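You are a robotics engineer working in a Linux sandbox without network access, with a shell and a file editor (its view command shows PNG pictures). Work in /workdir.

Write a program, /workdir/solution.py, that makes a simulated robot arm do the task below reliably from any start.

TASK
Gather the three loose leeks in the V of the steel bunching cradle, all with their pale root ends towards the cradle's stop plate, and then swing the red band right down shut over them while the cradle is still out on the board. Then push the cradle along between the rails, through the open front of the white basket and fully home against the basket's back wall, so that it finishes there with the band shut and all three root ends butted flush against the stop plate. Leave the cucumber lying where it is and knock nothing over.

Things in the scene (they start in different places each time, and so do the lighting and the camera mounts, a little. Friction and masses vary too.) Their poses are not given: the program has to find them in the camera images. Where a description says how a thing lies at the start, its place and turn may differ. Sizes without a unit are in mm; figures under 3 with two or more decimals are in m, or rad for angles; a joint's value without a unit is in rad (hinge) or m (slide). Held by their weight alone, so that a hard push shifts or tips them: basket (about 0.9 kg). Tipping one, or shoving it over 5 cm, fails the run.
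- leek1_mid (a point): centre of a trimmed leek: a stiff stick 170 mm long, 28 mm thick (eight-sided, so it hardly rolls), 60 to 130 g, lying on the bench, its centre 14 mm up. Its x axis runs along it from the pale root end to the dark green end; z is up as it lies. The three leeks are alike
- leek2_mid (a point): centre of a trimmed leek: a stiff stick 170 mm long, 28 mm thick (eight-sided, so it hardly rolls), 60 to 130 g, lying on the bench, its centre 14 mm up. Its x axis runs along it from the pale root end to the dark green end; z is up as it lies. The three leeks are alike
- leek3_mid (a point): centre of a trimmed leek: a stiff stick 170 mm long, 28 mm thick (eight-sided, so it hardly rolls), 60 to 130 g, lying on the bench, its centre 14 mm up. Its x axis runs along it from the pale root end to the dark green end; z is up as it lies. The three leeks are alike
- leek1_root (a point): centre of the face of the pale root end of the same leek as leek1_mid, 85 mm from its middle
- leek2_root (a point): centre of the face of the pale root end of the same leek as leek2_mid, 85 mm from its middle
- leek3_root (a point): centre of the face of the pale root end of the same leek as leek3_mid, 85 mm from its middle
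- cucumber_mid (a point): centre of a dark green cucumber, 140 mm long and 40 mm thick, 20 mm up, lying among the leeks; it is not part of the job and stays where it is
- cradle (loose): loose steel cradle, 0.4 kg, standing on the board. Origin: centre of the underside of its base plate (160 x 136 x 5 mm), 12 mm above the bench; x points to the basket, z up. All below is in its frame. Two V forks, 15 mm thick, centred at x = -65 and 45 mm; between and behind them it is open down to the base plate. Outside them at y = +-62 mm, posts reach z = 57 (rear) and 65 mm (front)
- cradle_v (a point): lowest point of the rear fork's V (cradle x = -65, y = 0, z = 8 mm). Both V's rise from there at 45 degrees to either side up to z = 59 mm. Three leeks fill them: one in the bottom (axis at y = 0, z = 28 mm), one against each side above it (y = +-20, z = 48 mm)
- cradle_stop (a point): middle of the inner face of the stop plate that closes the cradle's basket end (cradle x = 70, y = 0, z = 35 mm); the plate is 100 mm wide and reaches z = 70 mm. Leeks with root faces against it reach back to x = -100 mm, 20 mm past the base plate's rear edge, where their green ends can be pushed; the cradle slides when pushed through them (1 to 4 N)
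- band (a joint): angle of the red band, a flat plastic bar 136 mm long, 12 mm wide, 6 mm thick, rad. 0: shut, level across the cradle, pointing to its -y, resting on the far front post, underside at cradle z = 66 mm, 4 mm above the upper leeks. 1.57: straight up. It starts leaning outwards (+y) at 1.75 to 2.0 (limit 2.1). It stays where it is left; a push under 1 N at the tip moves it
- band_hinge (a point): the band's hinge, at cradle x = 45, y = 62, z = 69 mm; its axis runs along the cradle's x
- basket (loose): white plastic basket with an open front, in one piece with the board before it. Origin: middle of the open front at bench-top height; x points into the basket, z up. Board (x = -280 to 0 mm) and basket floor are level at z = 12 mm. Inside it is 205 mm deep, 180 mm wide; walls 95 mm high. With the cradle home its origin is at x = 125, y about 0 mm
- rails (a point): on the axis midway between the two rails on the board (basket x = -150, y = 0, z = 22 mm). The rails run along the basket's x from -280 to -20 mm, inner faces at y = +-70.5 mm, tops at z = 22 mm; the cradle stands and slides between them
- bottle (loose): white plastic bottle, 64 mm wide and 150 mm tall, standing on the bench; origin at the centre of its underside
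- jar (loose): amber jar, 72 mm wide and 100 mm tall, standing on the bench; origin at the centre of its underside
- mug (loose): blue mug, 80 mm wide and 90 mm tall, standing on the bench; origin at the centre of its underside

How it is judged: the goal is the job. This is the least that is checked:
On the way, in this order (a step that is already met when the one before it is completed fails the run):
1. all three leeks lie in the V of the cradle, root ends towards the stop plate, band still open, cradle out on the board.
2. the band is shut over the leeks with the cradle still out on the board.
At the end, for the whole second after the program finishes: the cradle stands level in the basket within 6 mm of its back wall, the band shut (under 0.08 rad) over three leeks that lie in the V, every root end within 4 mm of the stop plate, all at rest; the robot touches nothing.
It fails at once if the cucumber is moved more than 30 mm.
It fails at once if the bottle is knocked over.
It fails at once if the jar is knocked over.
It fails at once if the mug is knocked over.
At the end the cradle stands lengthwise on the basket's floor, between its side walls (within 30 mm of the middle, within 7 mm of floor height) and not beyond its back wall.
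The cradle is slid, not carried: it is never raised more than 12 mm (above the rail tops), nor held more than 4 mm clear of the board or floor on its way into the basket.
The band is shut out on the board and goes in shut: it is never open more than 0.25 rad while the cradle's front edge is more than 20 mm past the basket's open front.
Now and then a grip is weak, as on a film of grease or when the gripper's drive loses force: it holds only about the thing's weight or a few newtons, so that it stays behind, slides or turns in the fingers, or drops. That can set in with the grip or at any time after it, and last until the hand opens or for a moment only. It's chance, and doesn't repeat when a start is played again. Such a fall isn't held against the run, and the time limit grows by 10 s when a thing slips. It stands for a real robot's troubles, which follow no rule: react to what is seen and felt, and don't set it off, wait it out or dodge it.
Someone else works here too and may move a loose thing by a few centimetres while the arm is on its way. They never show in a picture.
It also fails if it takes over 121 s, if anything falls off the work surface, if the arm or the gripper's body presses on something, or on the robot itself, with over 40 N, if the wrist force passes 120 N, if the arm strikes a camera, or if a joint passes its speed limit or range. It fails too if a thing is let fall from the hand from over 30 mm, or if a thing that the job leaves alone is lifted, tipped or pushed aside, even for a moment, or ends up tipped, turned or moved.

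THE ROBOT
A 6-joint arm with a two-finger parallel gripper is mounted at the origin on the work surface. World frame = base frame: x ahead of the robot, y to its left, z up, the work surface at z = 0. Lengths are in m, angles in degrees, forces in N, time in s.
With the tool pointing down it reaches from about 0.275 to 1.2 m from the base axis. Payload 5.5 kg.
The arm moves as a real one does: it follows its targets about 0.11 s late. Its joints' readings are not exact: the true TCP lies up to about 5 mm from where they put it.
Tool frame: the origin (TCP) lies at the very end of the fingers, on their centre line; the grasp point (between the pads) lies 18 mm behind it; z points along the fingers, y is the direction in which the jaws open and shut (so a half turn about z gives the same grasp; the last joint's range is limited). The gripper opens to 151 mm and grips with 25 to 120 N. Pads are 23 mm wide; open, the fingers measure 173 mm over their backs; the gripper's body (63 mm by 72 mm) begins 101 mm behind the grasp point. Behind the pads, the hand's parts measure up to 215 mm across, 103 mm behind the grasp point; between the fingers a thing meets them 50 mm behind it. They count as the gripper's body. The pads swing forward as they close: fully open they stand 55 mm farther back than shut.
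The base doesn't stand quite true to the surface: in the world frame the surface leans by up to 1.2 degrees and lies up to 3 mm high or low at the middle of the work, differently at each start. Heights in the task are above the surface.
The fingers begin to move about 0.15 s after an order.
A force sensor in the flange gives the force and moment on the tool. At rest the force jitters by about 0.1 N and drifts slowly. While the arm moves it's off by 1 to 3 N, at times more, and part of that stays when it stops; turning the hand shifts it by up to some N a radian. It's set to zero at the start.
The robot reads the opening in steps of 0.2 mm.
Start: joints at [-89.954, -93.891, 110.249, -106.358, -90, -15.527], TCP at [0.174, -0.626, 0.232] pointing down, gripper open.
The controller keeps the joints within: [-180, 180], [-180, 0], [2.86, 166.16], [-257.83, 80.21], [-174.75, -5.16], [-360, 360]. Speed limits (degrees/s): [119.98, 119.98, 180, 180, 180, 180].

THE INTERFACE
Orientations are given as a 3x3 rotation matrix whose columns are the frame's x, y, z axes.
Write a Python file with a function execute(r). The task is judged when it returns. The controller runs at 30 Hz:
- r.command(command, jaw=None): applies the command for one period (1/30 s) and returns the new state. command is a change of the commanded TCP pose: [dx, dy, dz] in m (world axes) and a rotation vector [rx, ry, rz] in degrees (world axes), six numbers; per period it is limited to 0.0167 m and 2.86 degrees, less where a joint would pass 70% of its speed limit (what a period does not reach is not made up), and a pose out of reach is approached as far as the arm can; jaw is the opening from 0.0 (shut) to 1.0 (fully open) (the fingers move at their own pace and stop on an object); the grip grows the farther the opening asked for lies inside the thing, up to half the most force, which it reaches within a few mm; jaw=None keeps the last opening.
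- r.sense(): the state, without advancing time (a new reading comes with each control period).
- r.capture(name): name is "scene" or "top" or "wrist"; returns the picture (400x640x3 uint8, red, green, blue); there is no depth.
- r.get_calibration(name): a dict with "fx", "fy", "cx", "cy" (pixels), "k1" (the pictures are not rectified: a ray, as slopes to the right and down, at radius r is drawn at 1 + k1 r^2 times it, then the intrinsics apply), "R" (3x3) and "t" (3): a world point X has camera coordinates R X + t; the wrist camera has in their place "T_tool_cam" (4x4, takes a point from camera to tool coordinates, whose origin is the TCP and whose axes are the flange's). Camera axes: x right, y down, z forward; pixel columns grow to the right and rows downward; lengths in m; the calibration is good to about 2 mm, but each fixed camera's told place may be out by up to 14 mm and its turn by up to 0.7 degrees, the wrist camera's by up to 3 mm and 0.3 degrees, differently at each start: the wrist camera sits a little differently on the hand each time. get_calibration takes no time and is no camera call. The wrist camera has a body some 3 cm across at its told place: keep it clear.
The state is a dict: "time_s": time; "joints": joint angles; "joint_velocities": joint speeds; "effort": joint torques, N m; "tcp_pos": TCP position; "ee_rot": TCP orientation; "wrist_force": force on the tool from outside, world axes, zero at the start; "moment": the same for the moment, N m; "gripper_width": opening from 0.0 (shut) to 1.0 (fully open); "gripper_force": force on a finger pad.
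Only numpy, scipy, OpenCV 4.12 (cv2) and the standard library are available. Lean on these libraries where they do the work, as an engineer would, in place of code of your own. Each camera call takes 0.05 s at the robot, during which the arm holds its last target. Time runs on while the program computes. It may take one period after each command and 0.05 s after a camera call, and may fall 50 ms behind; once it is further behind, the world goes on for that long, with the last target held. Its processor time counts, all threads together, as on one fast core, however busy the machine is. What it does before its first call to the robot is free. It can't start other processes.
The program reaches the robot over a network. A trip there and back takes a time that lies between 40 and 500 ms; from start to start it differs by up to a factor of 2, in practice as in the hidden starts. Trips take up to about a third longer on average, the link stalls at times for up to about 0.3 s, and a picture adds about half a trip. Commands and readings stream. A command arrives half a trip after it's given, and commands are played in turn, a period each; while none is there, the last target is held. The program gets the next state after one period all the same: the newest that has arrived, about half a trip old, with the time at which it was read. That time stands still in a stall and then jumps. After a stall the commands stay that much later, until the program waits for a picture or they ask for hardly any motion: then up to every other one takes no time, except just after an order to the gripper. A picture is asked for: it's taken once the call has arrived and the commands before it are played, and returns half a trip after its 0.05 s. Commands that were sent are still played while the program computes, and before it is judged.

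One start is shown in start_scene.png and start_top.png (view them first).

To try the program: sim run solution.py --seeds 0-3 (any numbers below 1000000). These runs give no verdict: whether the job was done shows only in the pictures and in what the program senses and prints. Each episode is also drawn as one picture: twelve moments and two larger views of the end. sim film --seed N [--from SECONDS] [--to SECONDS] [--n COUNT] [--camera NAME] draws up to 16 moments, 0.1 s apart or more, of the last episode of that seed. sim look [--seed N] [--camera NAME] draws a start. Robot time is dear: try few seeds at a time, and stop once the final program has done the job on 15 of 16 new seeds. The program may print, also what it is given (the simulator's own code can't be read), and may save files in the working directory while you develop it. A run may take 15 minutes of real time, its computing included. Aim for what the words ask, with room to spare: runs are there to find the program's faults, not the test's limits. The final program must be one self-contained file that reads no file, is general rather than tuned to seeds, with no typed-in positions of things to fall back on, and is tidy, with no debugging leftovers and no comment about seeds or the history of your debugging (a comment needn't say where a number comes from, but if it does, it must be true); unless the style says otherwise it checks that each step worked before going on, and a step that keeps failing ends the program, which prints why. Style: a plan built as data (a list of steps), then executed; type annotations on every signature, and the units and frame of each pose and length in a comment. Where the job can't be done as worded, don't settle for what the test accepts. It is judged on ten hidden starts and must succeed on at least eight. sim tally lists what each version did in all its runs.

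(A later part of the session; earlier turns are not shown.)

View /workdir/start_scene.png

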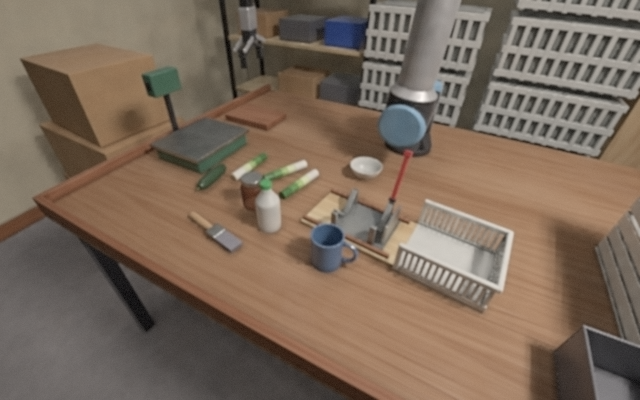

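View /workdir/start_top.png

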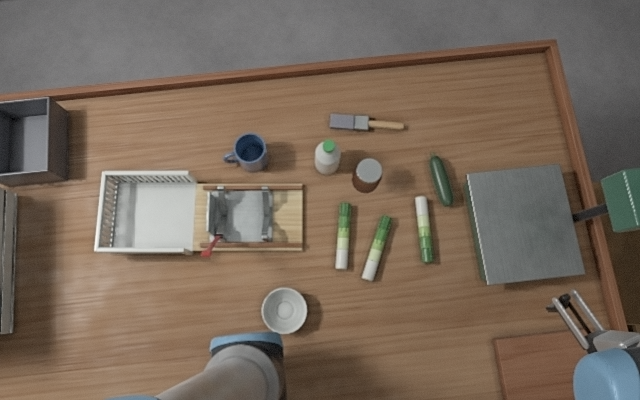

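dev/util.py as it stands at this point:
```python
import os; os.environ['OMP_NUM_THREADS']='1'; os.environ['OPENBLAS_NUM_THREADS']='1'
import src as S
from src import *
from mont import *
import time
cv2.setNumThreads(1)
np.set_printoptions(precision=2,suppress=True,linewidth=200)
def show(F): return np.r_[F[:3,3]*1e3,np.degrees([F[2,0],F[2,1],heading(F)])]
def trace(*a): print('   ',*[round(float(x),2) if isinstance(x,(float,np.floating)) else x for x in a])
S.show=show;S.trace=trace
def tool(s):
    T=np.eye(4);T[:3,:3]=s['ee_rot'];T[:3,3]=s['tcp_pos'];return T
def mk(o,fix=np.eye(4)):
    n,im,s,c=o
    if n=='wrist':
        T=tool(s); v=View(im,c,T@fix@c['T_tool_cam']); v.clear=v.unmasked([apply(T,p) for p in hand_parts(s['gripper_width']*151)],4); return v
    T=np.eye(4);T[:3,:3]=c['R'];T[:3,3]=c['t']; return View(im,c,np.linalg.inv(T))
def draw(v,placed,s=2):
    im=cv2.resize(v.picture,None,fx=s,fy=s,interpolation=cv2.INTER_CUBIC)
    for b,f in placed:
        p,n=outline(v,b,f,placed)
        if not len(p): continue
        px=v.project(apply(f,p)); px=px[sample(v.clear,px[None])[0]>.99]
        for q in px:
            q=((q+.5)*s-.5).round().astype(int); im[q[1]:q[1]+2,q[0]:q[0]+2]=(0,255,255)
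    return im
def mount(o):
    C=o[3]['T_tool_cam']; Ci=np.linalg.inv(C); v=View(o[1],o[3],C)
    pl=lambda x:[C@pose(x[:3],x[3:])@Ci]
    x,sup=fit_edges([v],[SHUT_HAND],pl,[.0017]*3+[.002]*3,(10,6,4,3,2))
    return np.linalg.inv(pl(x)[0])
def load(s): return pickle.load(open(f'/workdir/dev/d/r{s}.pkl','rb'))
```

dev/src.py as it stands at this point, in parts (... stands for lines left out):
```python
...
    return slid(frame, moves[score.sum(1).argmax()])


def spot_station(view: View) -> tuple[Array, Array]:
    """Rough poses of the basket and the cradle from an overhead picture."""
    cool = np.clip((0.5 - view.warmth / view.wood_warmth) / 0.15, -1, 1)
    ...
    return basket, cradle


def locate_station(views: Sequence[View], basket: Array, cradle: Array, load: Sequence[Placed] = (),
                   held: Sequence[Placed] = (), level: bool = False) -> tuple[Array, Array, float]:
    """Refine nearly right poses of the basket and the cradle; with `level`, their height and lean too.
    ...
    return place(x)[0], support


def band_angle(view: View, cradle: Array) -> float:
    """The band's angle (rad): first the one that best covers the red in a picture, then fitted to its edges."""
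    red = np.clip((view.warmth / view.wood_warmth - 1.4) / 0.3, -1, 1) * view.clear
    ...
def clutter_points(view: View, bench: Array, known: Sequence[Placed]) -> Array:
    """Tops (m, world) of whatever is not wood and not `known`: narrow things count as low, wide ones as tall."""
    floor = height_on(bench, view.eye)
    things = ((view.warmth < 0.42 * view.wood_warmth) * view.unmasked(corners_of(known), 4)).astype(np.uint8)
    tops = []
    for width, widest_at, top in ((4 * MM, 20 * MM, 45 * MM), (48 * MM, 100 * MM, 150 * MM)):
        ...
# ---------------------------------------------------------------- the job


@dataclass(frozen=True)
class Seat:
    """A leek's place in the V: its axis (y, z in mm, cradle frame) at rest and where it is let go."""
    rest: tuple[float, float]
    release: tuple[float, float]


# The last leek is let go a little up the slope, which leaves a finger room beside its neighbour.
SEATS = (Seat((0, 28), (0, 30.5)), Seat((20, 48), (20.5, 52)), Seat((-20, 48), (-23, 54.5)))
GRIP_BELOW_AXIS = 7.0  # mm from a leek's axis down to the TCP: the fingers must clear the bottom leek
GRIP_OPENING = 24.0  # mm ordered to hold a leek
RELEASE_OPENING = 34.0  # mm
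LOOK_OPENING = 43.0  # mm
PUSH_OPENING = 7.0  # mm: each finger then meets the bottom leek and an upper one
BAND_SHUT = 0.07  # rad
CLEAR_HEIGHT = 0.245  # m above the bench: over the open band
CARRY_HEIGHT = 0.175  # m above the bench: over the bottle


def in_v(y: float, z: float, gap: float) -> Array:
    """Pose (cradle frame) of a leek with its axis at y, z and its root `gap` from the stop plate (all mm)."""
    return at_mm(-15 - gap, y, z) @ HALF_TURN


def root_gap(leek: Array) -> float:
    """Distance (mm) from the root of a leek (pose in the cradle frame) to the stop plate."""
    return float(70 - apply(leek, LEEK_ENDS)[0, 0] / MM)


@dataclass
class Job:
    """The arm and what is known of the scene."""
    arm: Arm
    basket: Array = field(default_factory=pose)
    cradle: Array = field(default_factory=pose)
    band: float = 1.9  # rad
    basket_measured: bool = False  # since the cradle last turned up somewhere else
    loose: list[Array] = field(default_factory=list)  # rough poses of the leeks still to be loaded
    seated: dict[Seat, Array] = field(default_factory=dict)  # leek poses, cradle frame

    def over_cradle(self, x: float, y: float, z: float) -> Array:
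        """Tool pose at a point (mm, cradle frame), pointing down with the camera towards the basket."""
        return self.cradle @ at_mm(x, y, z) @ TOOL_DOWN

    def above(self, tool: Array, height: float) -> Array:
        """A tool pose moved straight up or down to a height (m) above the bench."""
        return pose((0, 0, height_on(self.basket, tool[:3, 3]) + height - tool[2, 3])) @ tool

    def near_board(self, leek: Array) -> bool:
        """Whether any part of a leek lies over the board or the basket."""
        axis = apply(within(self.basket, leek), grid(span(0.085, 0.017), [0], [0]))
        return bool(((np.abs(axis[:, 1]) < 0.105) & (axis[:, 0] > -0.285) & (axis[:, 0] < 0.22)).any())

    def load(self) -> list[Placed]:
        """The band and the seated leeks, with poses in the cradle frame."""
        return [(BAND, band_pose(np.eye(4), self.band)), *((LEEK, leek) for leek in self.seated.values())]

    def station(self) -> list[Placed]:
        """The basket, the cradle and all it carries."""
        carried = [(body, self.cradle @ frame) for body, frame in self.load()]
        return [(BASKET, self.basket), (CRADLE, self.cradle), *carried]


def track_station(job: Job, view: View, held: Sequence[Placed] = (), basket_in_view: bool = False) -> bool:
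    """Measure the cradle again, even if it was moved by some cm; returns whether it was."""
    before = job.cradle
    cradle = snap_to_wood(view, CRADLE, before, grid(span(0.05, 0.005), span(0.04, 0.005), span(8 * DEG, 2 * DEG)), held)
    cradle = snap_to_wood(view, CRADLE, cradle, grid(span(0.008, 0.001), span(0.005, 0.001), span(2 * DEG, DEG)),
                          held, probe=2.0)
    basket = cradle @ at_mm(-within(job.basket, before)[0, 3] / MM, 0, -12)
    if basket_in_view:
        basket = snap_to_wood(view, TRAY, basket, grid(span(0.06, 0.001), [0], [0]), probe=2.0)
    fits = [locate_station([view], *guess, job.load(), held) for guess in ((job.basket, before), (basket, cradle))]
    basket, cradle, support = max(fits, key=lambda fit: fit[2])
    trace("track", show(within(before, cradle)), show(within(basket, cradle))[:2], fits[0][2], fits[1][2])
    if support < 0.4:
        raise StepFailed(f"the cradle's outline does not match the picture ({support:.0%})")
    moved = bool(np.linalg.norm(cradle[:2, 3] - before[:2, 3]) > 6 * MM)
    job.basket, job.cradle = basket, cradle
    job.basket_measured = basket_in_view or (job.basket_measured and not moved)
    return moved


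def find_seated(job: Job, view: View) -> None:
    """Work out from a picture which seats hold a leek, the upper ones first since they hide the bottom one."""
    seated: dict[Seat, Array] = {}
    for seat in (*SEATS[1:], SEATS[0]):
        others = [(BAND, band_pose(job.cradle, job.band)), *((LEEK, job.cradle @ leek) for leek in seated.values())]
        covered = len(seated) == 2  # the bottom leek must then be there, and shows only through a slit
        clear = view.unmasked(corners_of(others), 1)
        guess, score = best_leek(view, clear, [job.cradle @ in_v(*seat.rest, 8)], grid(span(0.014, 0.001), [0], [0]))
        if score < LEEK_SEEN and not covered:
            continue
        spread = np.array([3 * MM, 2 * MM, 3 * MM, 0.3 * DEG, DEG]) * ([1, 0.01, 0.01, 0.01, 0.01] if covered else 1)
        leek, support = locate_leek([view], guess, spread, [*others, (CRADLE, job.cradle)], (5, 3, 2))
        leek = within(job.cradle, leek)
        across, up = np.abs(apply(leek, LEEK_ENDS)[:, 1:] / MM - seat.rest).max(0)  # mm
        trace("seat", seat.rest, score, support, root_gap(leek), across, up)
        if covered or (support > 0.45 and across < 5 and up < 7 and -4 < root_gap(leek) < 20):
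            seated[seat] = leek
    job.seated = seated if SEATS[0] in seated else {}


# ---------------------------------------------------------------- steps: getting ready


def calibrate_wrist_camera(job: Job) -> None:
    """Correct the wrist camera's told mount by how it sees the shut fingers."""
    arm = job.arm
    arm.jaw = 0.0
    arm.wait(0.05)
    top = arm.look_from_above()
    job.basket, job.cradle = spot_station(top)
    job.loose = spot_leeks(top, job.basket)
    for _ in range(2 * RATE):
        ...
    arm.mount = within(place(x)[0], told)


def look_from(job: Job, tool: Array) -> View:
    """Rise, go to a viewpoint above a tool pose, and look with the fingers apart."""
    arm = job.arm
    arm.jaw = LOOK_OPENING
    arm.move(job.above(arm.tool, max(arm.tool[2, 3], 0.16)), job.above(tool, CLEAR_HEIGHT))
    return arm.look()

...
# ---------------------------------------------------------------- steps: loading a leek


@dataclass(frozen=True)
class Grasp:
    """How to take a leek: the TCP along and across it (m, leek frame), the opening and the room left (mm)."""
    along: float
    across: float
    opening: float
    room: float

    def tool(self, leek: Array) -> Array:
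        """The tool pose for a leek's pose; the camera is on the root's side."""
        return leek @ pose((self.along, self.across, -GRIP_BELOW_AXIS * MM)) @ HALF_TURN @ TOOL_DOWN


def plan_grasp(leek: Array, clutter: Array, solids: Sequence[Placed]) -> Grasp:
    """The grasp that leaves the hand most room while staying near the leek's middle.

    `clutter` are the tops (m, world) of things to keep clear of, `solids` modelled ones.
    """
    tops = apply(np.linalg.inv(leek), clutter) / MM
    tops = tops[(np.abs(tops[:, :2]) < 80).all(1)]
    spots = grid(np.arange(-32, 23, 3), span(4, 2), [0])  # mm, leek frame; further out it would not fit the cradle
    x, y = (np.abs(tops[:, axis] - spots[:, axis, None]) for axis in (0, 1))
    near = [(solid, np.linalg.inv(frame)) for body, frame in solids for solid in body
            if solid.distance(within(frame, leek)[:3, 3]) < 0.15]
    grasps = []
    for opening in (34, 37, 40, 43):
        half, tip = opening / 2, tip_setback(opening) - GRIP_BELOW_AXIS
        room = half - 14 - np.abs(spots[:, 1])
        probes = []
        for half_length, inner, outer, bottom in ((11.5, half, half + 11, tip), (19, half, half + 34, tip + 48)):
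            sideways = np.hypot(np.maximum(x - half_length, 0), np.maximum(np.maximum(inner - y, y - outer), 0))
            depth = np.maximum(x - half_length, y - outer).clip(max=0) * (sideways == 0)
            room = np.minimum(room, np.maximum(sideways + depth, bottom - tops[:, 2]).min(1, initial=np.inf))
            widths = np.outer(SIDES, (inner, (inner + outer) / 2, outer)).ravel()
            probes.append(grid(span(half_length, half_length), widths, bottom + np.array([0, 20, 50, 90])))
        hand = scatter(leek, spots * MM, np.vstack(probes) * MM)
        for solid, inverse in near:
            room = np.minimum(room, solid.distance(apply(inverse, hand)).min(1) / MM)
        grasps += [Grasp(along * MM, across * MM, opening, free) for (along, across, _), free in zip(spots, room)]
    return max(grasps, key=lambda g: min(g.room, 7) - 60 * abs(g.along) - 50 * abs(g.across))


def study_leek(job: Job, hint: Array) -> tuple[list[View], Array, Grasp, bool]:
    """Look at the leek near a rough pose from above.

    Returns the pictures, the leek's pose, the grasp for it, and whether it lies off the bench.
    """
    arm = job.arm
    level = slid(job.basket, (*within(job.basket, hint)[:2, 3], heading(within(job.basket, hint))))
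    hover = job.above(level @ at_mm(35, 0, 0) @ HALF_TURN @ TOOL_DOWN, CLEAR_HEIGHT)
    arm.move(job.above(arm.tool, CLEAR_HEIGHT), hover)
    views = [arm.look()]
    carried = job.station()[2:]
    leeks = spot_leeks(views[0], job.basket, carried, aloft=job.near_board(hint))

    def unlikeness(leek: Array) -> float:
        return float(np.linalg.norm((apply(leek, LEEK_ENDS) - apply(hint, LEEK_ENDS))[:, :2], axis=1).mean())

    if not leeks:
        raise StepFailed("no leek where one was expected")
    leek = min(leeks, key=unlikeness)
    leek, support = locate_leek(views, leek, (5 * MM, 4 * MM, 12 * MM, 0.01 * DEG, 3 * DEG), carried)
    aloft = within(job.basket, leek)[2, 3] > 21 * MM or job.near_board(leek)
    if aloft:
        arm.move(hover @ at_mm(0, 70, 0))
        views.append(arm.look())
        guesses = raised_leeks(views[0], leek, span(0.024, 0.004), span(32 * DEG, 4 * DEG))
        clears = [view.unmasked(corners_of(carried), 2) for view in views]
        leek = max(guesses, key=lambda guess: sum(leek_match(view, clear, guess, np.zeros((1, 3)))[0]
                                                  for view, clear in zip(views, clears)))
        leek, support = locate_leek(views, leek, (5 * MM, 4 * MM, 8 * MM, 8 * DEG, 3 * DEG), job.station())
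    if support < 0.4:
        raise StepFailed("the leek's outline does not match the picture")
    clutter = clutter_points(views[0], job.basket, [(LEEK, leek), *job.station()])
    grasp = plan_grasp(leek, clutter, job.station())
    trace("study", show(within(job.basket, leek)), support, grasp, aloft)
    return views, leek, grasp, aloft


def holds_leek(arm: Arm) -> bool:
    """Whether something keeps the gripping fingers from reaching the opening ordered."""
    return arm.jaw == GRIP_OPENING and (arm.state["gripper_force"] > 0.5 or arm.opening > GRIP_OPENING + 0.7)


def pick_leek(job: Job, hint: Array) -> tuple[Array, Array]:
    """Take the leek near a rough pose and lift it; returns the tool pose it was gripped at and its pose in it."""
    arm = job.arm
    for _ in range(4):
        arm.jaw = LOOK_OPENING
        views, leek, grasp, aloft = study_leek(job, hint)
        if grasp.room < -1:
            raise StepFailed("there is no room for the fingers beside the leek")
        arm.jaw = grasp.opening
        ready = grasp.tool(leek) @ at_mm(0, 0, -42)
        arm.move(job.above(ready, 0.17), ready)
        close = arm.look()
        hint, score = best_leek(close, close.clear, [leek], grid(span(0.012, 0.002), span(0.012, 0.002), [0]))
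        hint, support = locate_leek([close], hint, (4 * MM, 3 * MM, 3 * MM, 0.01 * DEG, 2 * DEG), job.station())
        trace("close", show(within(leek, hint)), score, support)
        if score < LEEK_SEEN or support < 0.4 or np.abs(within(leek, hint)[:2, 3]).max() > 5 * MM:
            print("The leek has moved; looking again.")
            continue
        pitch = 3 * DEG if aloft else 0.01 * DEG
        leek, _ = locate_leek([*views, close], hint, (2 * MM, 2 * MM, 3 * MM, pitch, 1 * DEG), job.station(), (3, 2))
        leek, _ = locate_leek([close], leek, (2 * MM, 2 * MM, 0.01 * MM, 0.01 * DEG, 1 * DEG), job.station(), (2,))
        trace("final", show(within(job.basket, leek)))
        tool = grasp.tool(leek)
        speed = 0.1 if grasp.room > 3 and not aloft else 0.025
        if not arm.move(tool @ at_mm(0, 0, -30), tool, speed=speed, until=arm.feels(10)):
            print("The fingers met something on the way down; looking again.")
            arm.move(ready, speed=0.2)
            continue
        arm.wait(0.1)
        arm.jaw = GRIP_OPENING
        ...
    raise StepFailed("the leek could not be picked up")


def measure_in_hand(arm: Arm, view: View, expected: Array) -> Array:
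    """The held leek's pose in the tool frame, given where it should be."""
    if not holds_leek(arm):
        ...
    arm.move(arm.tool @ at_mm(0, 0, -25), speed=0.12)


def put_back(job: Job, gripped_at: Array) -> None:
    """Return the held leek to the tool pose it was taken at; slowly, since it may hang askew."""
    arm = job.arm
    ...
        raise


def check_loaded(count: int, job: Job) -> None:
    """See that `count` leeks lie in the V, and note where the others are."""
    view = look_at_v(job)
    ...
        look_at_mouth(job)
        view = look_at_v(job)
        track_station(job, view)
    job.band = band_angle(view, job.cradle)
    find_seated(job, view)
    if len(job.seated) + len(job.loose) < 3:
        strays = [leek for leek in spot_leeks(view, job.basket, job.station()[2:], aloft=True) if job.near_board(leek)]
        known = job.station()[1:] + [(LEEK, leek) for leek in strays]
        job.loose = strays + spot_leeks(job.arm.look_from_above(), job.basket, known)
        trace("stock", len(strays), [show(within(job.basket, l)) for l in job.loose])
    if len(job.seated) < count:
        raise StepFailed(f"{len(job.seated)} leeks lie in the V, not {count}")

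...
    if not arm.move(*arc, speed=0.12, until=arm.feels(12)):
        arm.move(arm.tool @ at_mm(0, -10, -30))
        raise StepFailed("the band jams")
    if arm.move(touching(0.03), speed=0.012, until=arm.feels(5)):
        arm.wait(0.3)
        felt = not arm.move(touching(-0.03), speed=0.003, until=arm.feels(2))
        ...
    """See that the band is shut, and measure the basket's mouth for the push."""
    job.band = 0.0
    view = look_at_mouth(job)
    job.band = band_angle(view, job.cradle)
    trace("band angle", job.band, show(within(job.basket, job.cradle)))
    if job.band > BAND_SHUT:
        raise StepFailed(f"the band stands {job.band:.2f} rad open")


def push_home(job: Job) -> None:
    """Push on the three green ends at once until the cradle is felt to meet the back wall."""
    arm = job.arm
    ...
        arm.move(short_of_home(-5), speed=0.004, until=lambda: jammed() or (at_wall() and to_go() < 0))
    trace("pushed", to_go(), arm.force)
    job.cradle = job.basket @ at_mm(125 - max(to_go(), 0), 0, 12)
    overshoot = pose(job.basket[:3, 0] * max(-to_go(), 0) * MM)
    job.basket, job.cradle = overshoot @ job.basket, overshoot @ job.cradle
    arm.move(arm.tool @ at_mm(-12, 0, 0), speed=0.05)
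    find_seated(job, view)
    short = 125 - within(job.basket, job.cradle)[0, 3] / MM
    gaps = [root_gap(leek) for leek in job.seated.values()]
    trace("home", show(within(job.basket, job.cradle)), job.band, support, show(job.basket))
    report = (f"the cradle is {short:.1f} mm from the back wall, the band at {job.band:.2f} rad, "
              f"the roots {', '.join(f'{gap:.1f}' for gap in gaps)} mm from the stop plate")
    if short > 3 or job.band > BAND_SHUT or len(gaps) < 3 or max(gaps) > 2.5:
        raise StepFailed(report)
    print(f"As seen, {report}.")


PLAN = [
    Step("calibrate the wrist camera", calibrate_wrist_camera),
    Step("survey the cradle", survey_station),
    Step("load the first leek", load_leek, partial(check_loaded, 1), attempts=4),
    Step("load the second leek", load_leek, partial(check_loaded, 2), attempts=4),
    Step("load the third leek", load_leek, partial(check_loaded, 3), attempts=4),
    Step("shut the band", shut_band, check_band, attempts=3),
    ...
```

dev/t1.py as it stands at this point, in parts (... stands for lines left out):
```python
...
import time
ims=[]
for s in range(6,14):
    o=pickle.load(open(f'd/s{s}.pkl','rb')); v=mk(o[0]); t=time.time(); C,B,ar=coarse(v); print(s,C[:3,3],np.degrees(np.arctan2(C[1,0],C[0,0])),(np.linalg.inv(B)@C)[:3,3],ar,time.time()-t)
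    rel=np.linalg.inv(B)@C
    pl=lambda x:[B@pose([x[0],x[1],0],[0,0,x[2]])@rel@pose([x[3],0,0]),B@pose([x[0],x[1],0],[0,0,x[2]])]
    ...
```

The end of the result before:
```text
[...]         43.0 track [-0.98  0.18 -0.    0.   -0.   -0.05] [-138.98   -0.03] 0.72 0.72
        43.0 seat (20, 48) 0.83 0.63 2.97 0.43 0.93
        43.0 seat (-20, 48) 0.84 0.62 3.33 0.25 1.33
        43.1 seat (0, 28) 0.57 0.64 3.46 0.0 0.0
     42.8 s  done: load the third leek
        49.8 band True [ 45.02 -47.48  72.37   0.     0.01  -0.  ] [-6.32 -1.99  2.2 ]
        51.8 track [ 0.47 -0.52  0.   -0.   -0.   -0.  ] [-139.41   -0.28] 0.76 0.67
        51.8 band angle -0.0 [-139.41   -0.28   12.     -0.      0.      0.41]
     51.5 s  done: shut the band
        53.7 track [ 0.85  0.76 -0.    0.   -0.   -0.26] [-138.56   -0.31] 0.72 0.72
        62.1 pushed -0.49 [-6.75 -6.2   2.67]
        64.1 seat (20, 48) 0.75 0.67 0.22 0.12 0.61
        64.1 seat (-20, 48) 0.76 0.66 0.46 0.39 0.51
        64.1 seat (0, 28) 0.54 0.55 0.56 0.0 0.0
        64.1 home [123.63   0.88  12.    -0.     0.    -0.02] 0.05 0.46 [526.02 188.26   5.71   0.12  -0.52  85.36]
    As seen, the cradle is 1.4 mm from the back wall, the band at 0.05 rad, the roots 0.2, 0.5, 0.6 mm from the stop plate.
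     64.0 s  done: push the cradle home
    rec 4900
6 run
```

```bash
cd /workdir/dev; python3 -c "
from util import *
for s,t0 in ((2,10.3),(3,22.5),(4,33.0)):
    caps,log=load(s); print(s,[(round(l[2]['time_s'],1),round(l[2]['tcp_pos'][2]*1e3),round(l[2]['gripper_width']*151,1),round(l[2]['gripper_force'],1)) for l in log if t0+.5<l[2]['time_s']<t0+1.7][::3])
caps,log=load(5); o=caps[1]; print(o[2]['gripper_width']); f=mount(o); v=View(o[1],o[3],f@o[3]['T_tool_cam'])
a=draw(v,[(SHUT_HAND,np.eye(4))],2)
caps,log=load(2); print([(i,round(c[2]['time_s'],1)) for i,c in enumerate(caps)])
up=lambda i:cv2.resize(i,None,fx=2,fy=2)
mont([a,up(caps[14][1]),up(caps[15][1]),up(load(0)[0][1][1])],s=.75)"
```

View /workdir/m.png

```text
2 [(10.8, 15, 42.9, 0.0), (10.9, 9, 42.9, 0.0), (11.0, 8, 42.9, 0.0), (11.1, 8, 42.5, 0.0), (11.2, 8, 34.1, 0.0), (11.3, 8, 25.2, 43.0), (11.4, 8, 25.2, 43.0), (11.5, 8, 27.2, 14.6), (11.6, 12, 27.7, 3.8), (11.7, 25, 24.3, 0.0), (11.8, 45, 23.9, 0.0), (11.9, 71, 23.9, 0.0)]
3 [(23.1, 15, 42.9, 0.0), (23.2, 6, 42.9, 0.0), (23.3, 5, 42.9, 0.0), (23.4, 5, 37.8, 0.0), (23.5, 5, 26.6, 26.8), (23.6, 6, 25.2, 42.6), (23.7, 6, 25.2, 42.5), (23.8, 7, 27.4, 8.1), (23.9, 17, 25.7, 0.0), (24.0, 39, 23.9, 0.0), (24.1, 67, 23.9, 0.0), (24.1, 81, 23.9, 0.0)]
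4 [(33.5, 25, 42.9, 0.0), (33.6, 18, 42.9, 0.0), (33.7, 15, 42.9, 0.0), (33.8, 14, 42.9, 0.0), (33.8, 14, 42.9, 0.0), (33.8, 14, 42.9, 0.0), (34.1, 15, 25.2, 43.3), (34.2, 15, 27.0, 15.2), (34.3, 15, 27.2, 12.1), (34.4, 15, 27.2, 11.8), (34.5, 22, 27.2, 8.9), (34.6, 37, 24.1, 0.0)]
-0.0
[(0, 0.4), (1, 1.7), (2, 4.7), (3, 6.2), (4, 8.6), (5, 10.0), (6, 13.2), (7, 14.7), (8, 18.9), (9, 22.7), (10, 25.0), (11, 26.6), (12, 31.0), (13, 34.5), (14, 37.1), (15, 38.8), (16, 44.5), (17, 48.0), (18, 56.6), (19, 58.5), (20, 68.8)]
```

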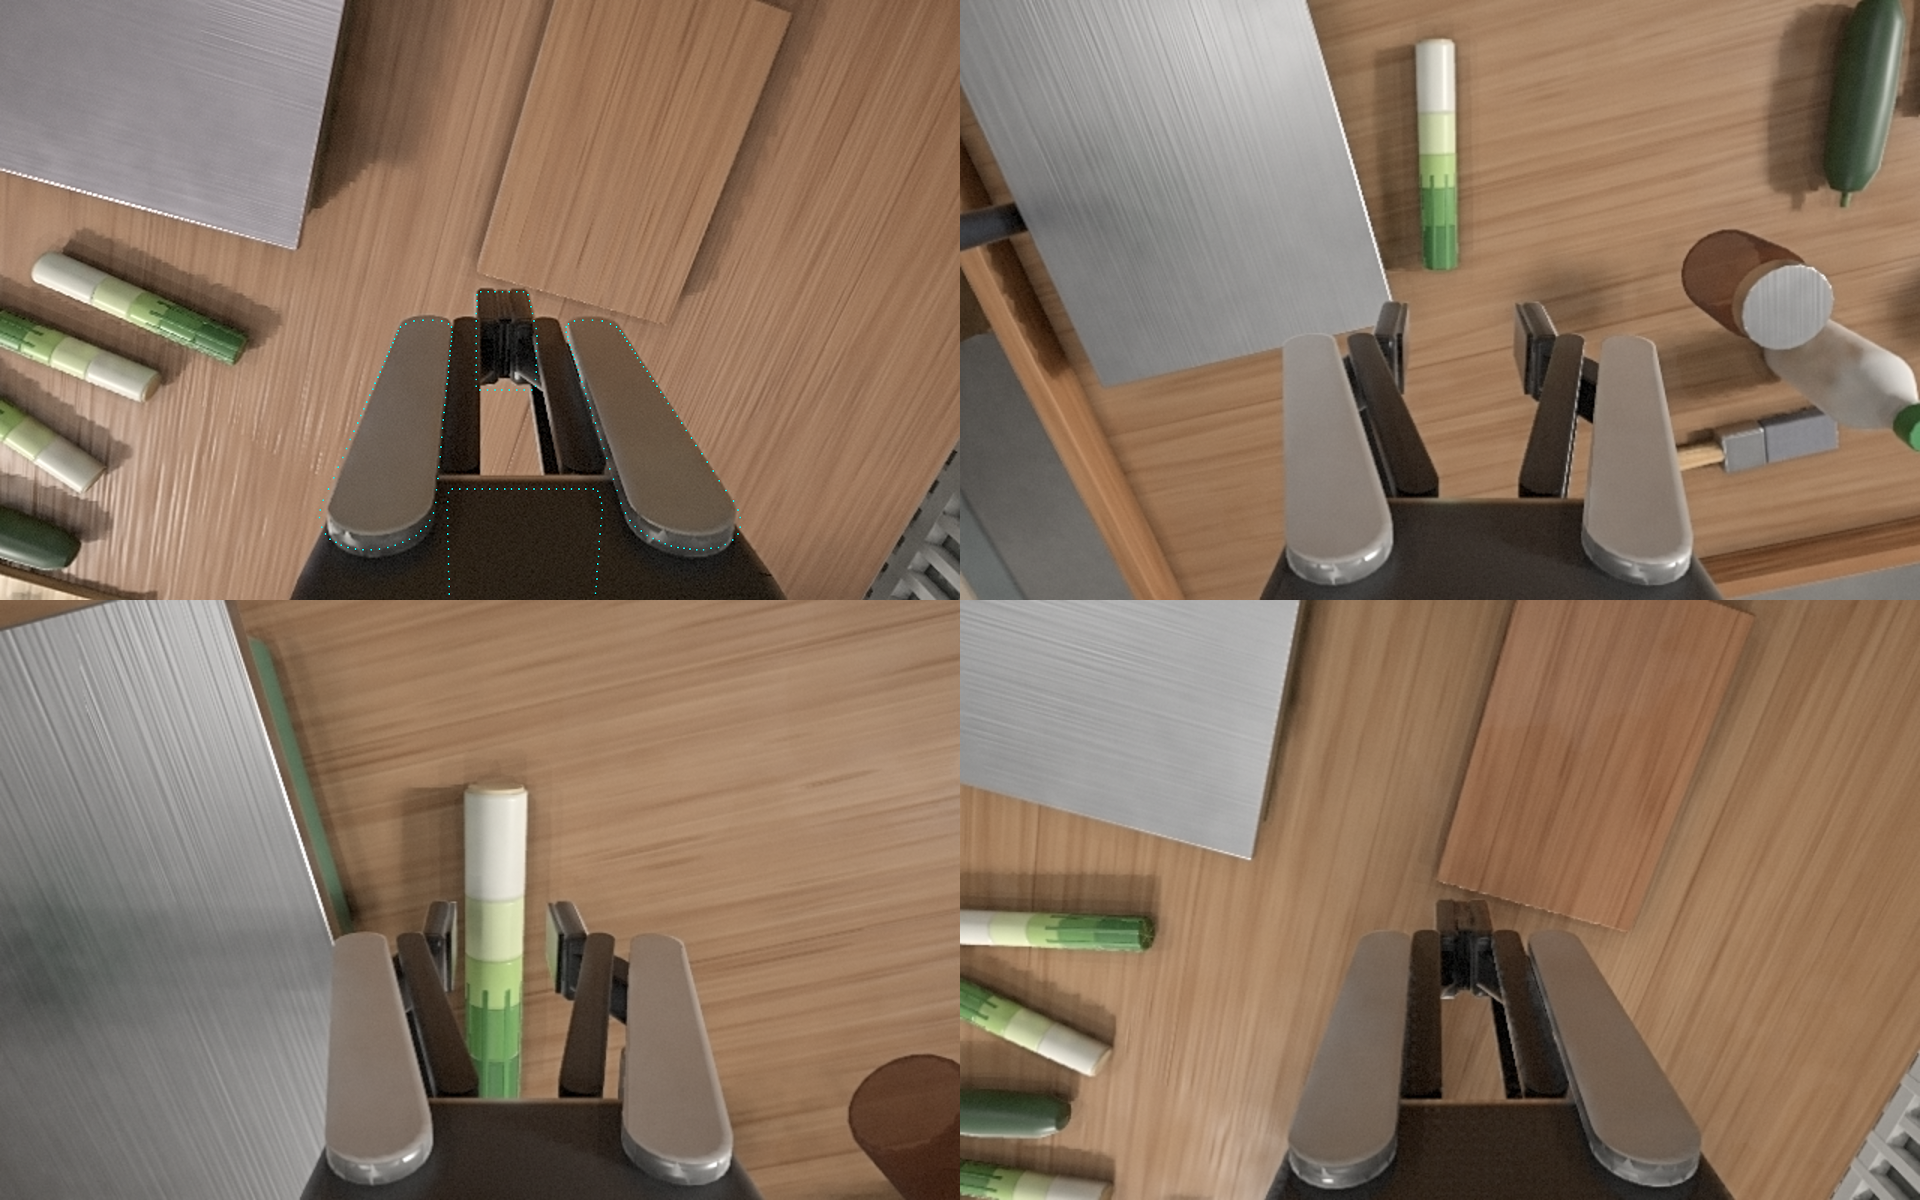

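```bash
cd /workdir/dev; cat > ed.py <<'E'
s=open('/workdir/dev/src.py').read()
def rep(a,b):
    global s
    assert s.count(a)==1,(s.count(a),a); s=s.replace(a,b)
def between(a,b,new):
    global s
    i=s.index(a); j=s.index(b,i); s=s[:i]+new+s[j:]
def save(): open('/workdir/dev/src.py','w').write(s)
E
python3 - <<'E'
from ed import *
rep('''def locate_station(''','''def spot_free_place(view: View, near: Array) -> Array | None:
    """The centre (m, world) of a bare, reachable patch of bench closest to a point (m, world), if any."""
    bare = np.pad(is_wood(view)[1:-1, 1:-1], 1).astype(np.uint8)
    room = cv2.distanceTransform(cv2.medianBlur(bare, 3), cv2.DIST_L2, 5) * view.pixel_size(0)
    places = view.lift(np.argwhere(room > 0.125)[:, ::-1], 0.0)
    reach = np.linalg.norm(places, axis=1)
    places = places[(reach > 0.4) & (reach < 0.9)]
    return places[np.linalg.norm(places - near, axis=1).argmin()] if len(places) else None


def locate_mount(picture: Array, lens: dict[str, Any]) -> tuple[Array, float]:
    """The wrist camera's pose in the tool frame, from its picture of the shut hand, and the edge support."""
    told = lens["T_tool_cam"]
    view = View(picture, lens, told)
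    fits = []
    for start in grid((-1, 1), [0], (-2.4, 0, 2.4)) * MM:  # the links' bevels make several fits look plausible

        def place(x: Array) -> list[Array]:
            return [told @ pose(start + x[:3], x[3:]) @ np.linalg.inv(told)]

        x, support = fit_edges([view], [SHUT_HAND], place, [1.7 * MM] * 3 + [0.1 * DEG] * 3, (7, 4, 2))
        fits.append((within(place(x)[0], told), support))
    return max(fits, key=lambda fit: fit[1])


def locate_station(''')
rep('''def spot_station(''','''def is_wood(view: View) -> Array:
    """Where a picture has the colour of the bench or the board."""
    return (view.warmth > 0.42 * view.wood_warmth) & (view.warmth < 1.55 * view.wood_warmth)


def spot_station(''')
rep("((view.warmth < 0.42 * view.wood_warmth) * view.unmasked(corners_of(known), 4))","(~is_wood(view) * view.unmasked(corners_of(known), 4))")
between("def calibrate_wrist_camera","def look_from(",'''def take_overview(job: Job) -> None:
    """Find the basket, the cradle, the leeks and a bare patch of bench roughly, while the fingers shut."""
    job.arm.jaw = 0.0
    job.arm.wait(0.05)
    view = job.arm.look_from_above()
    job.basket, job.cradle = spot_station(view)
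    job.note_loose(spot_leeks(view, job.basket))
    trace("overview", len(job.loose))
    if not job.loose:
        raise StepFailed("no leek is in sight")
    job.free_place = spot_free_place(view, np.mean([leek[:3, 3] for leek in job.loose], axis=0))


def calibrate_wrist_camera(job: Job) -> None:
    """Correct the wrist camera's told mount by how it sees the shut fingers."""
    arm = job.arm
    arm.jaw = 0.0
    for _ in range(2 * RATE):
        if arm.opening < 10:
            break
        arm.wait(1 / RATE)
    mount, support = locate_mount(arm.look().picture, arm.robot.get_calibration("wrist"))
    trace("mount", (mount - arm.mount)[:3, 3] / MM, support)
    if support < 0.3 or np.linalg.norm((mount - arm.mount)[:3, 3]) > 7 * MM:
        raise StepFailed("the fingers do not look as expected in the wrist camera")
    arm.mount = mount


''')
rep('''    Step("calibrate the wrist''','''    Step("find the things on the bench", take_overview),
    Step("calibrate the wrist''')
rep('''  # leek poses, cradle frame
''','''  # leek poses, cradle frame
    free_place: Array | None = None  # m, world: bare bench where a leek can be laid down to grip it anew
    laid_down: int = 0  # leeks laid there so far
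''')
rep('''    def load(self)''','''    def note_loose(self, leeks: Sequence[Array]) -> None:
        """Queue the loose leeks: those lying on the board first, topmost first, then the nearest."""
        def rank(leek: Array) -> float:
            local = within(self.basket, leek)[:3, 3]
            return float(-1 - local[2] if self.near_board(leek) else np.linalg.norm(leek[:2, 3] - self.cradle[:2, 3]))

        self.loose = sorted(leeks, key=rank)

    def load(self)''')
rep("""        if covered or (support > 0.45 and across < 5 and up < 7 and -4 < root_gap(leek) < 20):
            seated[seat] = leek
""","""        if support > 0.45 and across < 5 and up < 5.5 and -4 < root_gap(leek) < 20:
            seated[seat] = leek
        elif covered:
            seated[seat] = job.seated.get(seat, in_v(*seat.rest, 0))
""")
between("@dataclass(frozen=True)\nclass Grasp","def holds_leek",'''@dataclass(frozen=True)
class Grasp:
    """How to take a leek: the TCP's place in the leek's frame, the opening, and the room the hand has (all mm)."""
    along: float
    across: float
    below: float
    opening: float
    room: float

    def tool(self, leek: Array) -> Array:
        """The tool pose for a leek's pose; the camera is on the root's side."""
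        return leek @ at_mm(self.along, self.across, -self.below) @ HALF_TURN @ TOOL_DOWN

    @property
    def in_hand(self) -> Array:
        """The leek's pose in the tool frame once the fingers have centred it."""
        return within(self.tool(pose()), at_mm(0, self.across, 0))

    @property
    def fits_cradle(self) -> bool:
        """Whether the fingers will pass between the forks."""
        return -33 <= self.along <= 22


def plan_grasp(leek: Array, clutter: Array, solids: Sequence[Placed]) -> Grasp:
    """The grasp that leaves the hand most room while staying near the leek's middle.

    `clutter` are the tops (m, world) of things to keep clear of, `solids` modelled ones.
    """
    tops = apply(np.linalg.inv(leek), clutter) / MM  # leek frame
    tops = tops[(np.abs(tops[:, :2]) < (110, 70)).all(1)]
    near = [(solid, np.linalg.inv(frame)) for body, frame in solids for solid in body
            if solid.distance(apply(within(frame, leek), grid(span(0.08, 0.02), [0], [0]))).min() < 0.07]

    def grasps(alongs: Array, below: float, opening: float) -> list[Grasp]:
        spots = grid(alongs, span(4, 2), [0])  # mm, leek frame
        x, y = (np.abs(tops[:, axis] - spots[:, axis, None]) for axis in (0, 1))
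        half, tip = opening / 2, tip_setback(opening) - below
        room = half - 14 - np.abs(spots[:, 1])
        probes = []
        for depth, outer, bottom in ((11.5, half + 11, tip), (19, half + 34, tip + 48)):  # fingers, links
            beyond = np.stack([x - depth, np.maximum(half - y, y - outer)])
            sideways = np.hypot(*beyond.clip(min=0)) + np.maximum(x - depth, y - outer).clip(max=0) * (y > half)
            room = np.minimum(room, np.maximum(sideways, bottom - tops[:, 2]).min(1, initial=np.inf))
            widths = np.outer(SIDES, (half, (half + outer) / 2, outer)).ravel()
            probes.append(grid(span(depth, depth), widths, bottom + np.array([0, 20, 50, 90])))
        hand = scatter(leek, spots * MM, np.vstack(probes) * MM)
        for solid, inverse in near:
            room = np.minimum(room, solid.distance(apply(inverse, hand)).min(1) / MM)
        return [Grasp(along, across, below, opening, free) for (along, across, _), free in zip(spots, room)]

    def merit(grasp: Grasp) -> float:
        return (min(grasp.room, 7) - 0.03 * abs(grasp.along) - 0.05 * abs(grasp.across)
                - 0.4 * (GRIP_BELOW_AXIS - grasp.below) - (0 if grasp.fits_cradle else 1.5))

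    options = [grasp for opening in (34, 37, 40, 43) for grasp in grasps(np.arange(-33, 22, 3), GRIP_BELOW_AXIS, opening)]
    if max(grasp.room for grasp in options) < 2.5:
        options += [grasp for below in (GRIP_BELOW_AXIS, 3.5) for opening in (34, 39)
                    for grasp in grasps(span(72, 6), below, opening)]
    return max(options, key=merit)


@dataclass(frozen=True)
class Sighting:
    """A leek as measured from above."""
    views: list[View]
    leek: Array  # pose
    aloft: bool  # it lies on something other than the bench, and perhaps at a slant
    grasp: Grasp


def study_leek(job: Job, hint: Array) -> Sighting:
    """Look from above at the leek near a rough pose, and plan its grasp."""
    arm = job.arm
    arm.jaw = LOOK_OPENING
    on_bench = within(job.basket, hint)
    level = slid(job.basket, (*on_bench[:2, 3], heading(on_bench)))
    hover = job.above(level @ at_mm(35, 0, 0) @ HALF_TURN @ TOOL_DOWN, CLEAR_HEIGHT)
    arm.move(job.above(arm.tool, CLEAR_HEIGHT), hover)
    views = [arm.look()]
    carried = job.station()[2:]
    leeks = spot_leeks(views[0], job.basket, carried, aloft=job.near_board(hint))
    if not leeks:
        raise StepFailed("no leek lies where one was expected")
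    leeks.sort(key=lambda leek: np.linalg.norm((apply(leek, LEEK_ENDS) - apply(hint, LEEK_ENDS))[:, :2], axis=1).sum())
    leek, support = locate_leek(views, leeks[0], (5 * MM, 4 * MM, 12 * MM, 0.01 * DEG, 3 * DEG), carried)
    aloft = bool(within(job.basket, leek)[2, 3] > 21 * MM or job.near_board(leek) or support < 0.6)
    if aloft:
        arm.move(hover @ at_mm(0, 80, 0))
        views.append(arm.look())
        leek, support = triangulate_leek(views, leek, job.station())
    if support < 0.4:
        raise StepFailed("the leek's outline does not match the picture")
    solids = job.station() + [(LEEK, other) for other in leeks[1:] if job.near_board(other)]
    grasp = plan_grasp(leek, clutter_points(views[0], job.basket, [(LEEK, leek), *solids]), solids)
    trace("study", show(within(job.basket, leek)), support, np.array([grasp.along, grasp.across, grasp.below, grasp.opening, grasp.room]), aloft)
    return Sighting(views, leek, aloft, grasp)


def confirm_leek(job: Job, sighting: Sighting, close: View) -> Array | None:
    """The leek's final pose with the help of a close picture, or None if it is no longer where it was seen."""
    nudges = grid(span(0.012, 0.002), span(0.012, 0.002), [0])
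    leek, score = best_leek(close, close.clear, [sighting.leek], nudges)
    leek, support = locate_leek([close], leek, (4 * MM, 3 * MM, 3 * MM, 0.01 * DEG, 2 * DEG), job.station())
    trace("close", show(within(sighting.leek, leek)), score, support)
    if score < LEEK_SEEN or support < 0.4 or np.abs(within(sighting.leek, leek)[:2, 3]).max() > 5 * MM:
        return None
    pitch = 3 * DEG if sighting.aloft else 0.01 * DEG
    leek, _ = locate_leek([*sighting.views, close], leek, (2 * MM, 2 * MM, 3 * MM, pitch, DEG), job.station(), (3, 2))
    return locate_leek([close], leek, (2 * MM, 2 * MM, 0.01 * MM, 0.01 * DEG, DEG), job.station(), (2,))[0]


''')
rep('''def band_angle(''','''def triangulate_leek(views: Sequence[View], leek: Array, blockers: Sequence[Placed]) -> tuple[Array, float]:
    """Height and slant of a leek whose pose fits the first of two pictures: the pose and its edge support."""
    guesses = raised_leeks(views[0], leek, span(0.036, 0.004), span(40 * DEG, 4 * DEG))
    shifts = grid(span(4 * MM, 4 * MM), [0], [0])
    scores = [sum(leek_match(view, view.clear, guess, shifts) for view in views).max() for guess in guesses]
    leek, _ = locate_leek(views, guesses[np.argmax(scores)], (5 * MM, 4 * MM, 8 * MM, 8 * DEG, 3 * DEG), blockers)
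    return locate_leek(views, leek, (3 * MM, 3 * MM, 5 * MM, 8 * DEG, 2 * DEG), blockers, (4, 3, 2))


def band_angle(''')
between("def pick_leek","def measure_in_hand",'''def pick_leek(job: Job, hint: Array) -> Grasp:
    """Take the leek near a rough pose and lift it."""
    arm = job.arm
    for _ in range(4):
        sighting = study_leek(job, hint)
        hint, grasp = sighting.leek, sighting.grasp
        if grasp.room < 0:
            job.loose.append(hint)
            raise StepFailed("there is no room for the fingers beside the leek")
        arm.jaw = grasp.opening
        ready = grasp.tool(hint) @ at_mm(0, 0, -42)
        arm.move(job.above(ready, CLEAR_HEIGHT if sighting.aloft else CARRY_HEIGHT), ready)
        leek = confirm_leek(job, sighting, arm.look())
        if leek is None:
            print("The leek has moved; looking again.")
            continue
        trace("final", show(within(job.basket, leek)))
        tool = grasp.tool(leek)
        speed = 0.08 if grasp.room > 3 and not sighting.aloft else 0.012
        arm.move(tool @ at_mm(0, 0, -30), speed=0.08)
        if not arm.move(tool, speed=speed, until=arm.feels(8)):
            print("The fingers met something on the way down; looking again.")
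            arm.move(ready, speed=0.2)
            continue
        arm.wait(0.1)
        arm.jaw = GRIP_OPENING
        arm.wait(0.45)
        height = CLEAR_HEIGHT if sighting.aloft else CARRY_HEIGHT
        arm.move(tool @ at_mm(0, 0, -20), job.above(tool, height), speed=0.3)
        trace("lifted", arm.opening, arm.state["gripper_force"])
        if holds_leek(arm):
            return grasp
        if job.near_board(leek):
            raise StepFailed("the leek slipped out of the hand")
        print("The leek stayed behind; trying again.")
    raise StepFailed("the leek could not be picked up")


''')
between("def put_back","def check_loaded",'''def lay_down(job: Job, in_hand: Array) -> None:
    """Lay the held leek (pose in the tool frame) on bare bench; slowly, since it may hang askew."""
    arm = job.arm
    if job.free_place is None:
        raise StepFailed("there is no bare bench to lay the leek on")
    x, y, _ = apply(np.linalg.inv(job.basket), job.free_place) / MM
    leek = job.basket @ at_mm(x, y + (0, 60, -60)[job.laid_down % 3], 20) @ HALF_TURN
    tool = leek @ np.linalg.inv(in_hand)
    job.laid_down += 1
    if arm.move(job.above(arm.tool, CLEAR_HEIGHT), job.above(tool, CLEAR_HEIGHT), tool @ at_mm(0, 0, -85),
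                until=lambda: not holds_leek(arm)):
        arm.wait(0.3)
        bumped = arm.feels(25)
        if arm.move(tool, speed=0.05, until=lambda: bumped() or not holds_leek(arm)):
            job.loose.append(leek)
    let_go(arm)


def load_leek(job: Job) -> None:
    """Move the next loose leek into the next free seat, or else to where it can be gripped better."""
    if holds_leek(job.arm):
        raise StepFailed("the hand is not free")
    if not job.loose:
        raise StepFailed("no loose leek is in sight")
    hint = job.loose.pop(0)
    unaccounted = len(job.seated) + len(job.loose) < 2
    v_in_doubt = any(map(job.near_board, job.loose)) or (unaccounted and job.near_board(hint))
    grasp = pick_leek(job, hint)
    try:
        if v_in_doubt or not grasp.fits_cradle:
            raise StepFailed("the leek has to be laid down first")
        place_leek(job, next(seat for seat in SEATS if seat not in job.seated), grasp.in_hand)
    except StepFailed:
        if holds_leek(job.arm):
            lay_down(job, grasp.in_hand)
        raise


''')
between("    if len(job.seated) + len(job.loose) < 3:","    if len(job.seated) < count",'''    if len(job.seated) + len(job.loose) != 3 or any(map(job.near_board, job.loose)):
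        carried = job.station()[2:]
        strays = [locate_leek([view], leek, (5 * MM, 4 * MM, 12 * MM, 5 * DEG, 3 * DEG), carried)[0]
                  for leek in spot_leeks(view, job.basket, carried, aloft=True) if job.near_board(leek)]
        known = job.station()[1:] + [(LEEK, leek) for leek in strays]
        job.note_loose(strays + spot_leeks(job.arm.look_from_above(), job.basket, known))
        del job.loose[3 - len(job.seated):]
        trace("stock", len(strays), [show(within(job.basket, l)) for l in job.loose])
''')
rep("""    arm = job.arm
    arm.jaw = LOOK_OPENING
    arm.move(job.above(arm.tool, max(""","""    arm = job.arm
    if not holds_leek(arm):
        arm.jaw = LOOK_OPENING
    arm.move(job.above(arm.tool, max(""")
import re,ed
ed.s=ed.s.replace("attempts=4","attempts=6")
# band: touch decides, picture is the gross check
between("    if arm.move(touching(0.03)","def push_home",'''    if arm.move(touching(0.035), speed=0.012, until=arm.feels(5)):
        arm.wait(0.3)
        arm.move(touching(-0.035), speed=0.003, until=arm.feels(2))
    job.band = float((within(job.cradle, arm.sensed_pose())[2, 3] / MM - 72) / 120)
    trace("band", job.band, arm.force)
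    arm.move(arm.tool @ at_mm(0, 0, -30), speed=0.15)


def check_band(job: Job) -> None:
    """See that the band stays down, and measure the basket's mouth for the push.

    From above, small angles hardly show: those are judged by where the band was felt to stop.
    """
    felt = job.band
    view = look_at_mouth(job)
    seen = band_angle(view, job.cradle)
    job.band = seen if seen > BAND_LOOKS_SHUT else felt
    trace("band angle", seen, show(within(job.basket, job.cradle)))
    if job.band > BAND_FEELS_SHUT:
        raise StepFailed(f"the band stands {job.band:.2f} rad open")


''')
rep("BAND_SHUT = 0.07  # rad\n","BAND_FEELS_SHUT = 0.05  # rad\nBAND_LOOKS_SHUT = 0.15  # rad\n")
rep("short > 3 or job.band > BAND_SHUT","short > 3 or band > BAND_LOOKS_SHUT")
rep("""    job.band = band_angle(view, job.cradle)
    find_seated(job, view)
    short""","""    band = band_angle(view, job.cradle)
    find_seated(job, view)
    short""")
rep('trace("home", show(within(job.basket, job.cradle)), job.band,','trace("home", show(within(job.basket, job.cradle)), band,')
rep("the band at {job.band:.2f} rad","the band at {band:.2f} rad")
rep("""    overshoot = pose(""","""    job.seated = {seat: in_v(*seat.rest, 0) for seat in SEATS}
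    overshoot = pose(""")
save()
E
cat > t8.py <<'E'
from util import *
for s in range(0,8):
    caps,log=load(s); o=caps[1]; t=time.time(); m,sup=locate_mount(o[1],o[3]); old=mount(o)@o[3]['T_tool_cam']; print(s,(m-o[3]['T_tool_cam'])[:3,3]*1e3,(old-o[3]['T_tool_cam'])[:3,3]*1e3,round(sup,2),round(time.time()-t,2))
for s in range(6,14):
    o=pickle.load(open(f'd/s{s}.pkl','rb'))[2]; m,sup=locate_mount(o[1],o[3]); old=mount(o)@o[3]['T_tool_cam']; print(s,(m-o[3]['T_tool_cam'])[:3,3]*1e3,(old-o[3]['T_tool_cam'])[:3,3]*1e3,round(sup,2))
E
python3 t8.py; cd /workdir; for s in $(seq 30 99); do sim look --seed $s --camera top >/dev/null; done; ls pics | grep -c look
```

```text
0 [ 0.64 -1.17  1.28] [ 0.74 -1.15  1.16] 0.55 0.73
1 [ 0.82  1.57 -0.83] [ 0.85  1.6  -0.87] 0.61 0.47
2 [ 2.02 -0.6  -0.71] [ 2.02 -0.56 -0.7 ] 0.53 0.45
3 [-0.87 -0.19  1.26] [-0.63 -0.24  0.95] 0.55 0.49
4 [-0.83 -0.15 -2.87] [-1.09 -0.12 -2.52] 0.51 0.49
5 [-1.8  -0.84  1.92] [-2.41 -0.76  1.2 ] 0.35 0.55
6 [-0.58 -1.1   0.9 ] [-0.62 -1.1   0.95] 0.57 0.45
7 [-0.44  0.52  0.51] [-0.36  0.55 -0.31] 0.56 0.44
6 [-0.69 -1.12  2.24] [-0.53 -1.06  2.04] 0.52
7 [-0.21  0.49 -0.87] [-0.29  0.56 -0.76] 0.6
8 [ 0.45  0.81 -0.75] [ 0.35  0.84 -0.59] 0.62
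9 [-0.44 -1.35 -0.37] [-0.44 -1.34 -0.41] 0.57
10 [ 1.06  1.65 -1.16] [ 1.27  1.49 -1.91] 0.63
11 [ 1.92 -0.94 -2.13] [ 1.77 -0.91 -1.93] 0.59
12 [-1.52 -0.05  1.75] [-1.49 -0.04  1.75] 0.65
13 [-0.05 -1.6  -0.33] [-0.21 -1.62 -0.05] 0.58
102
```

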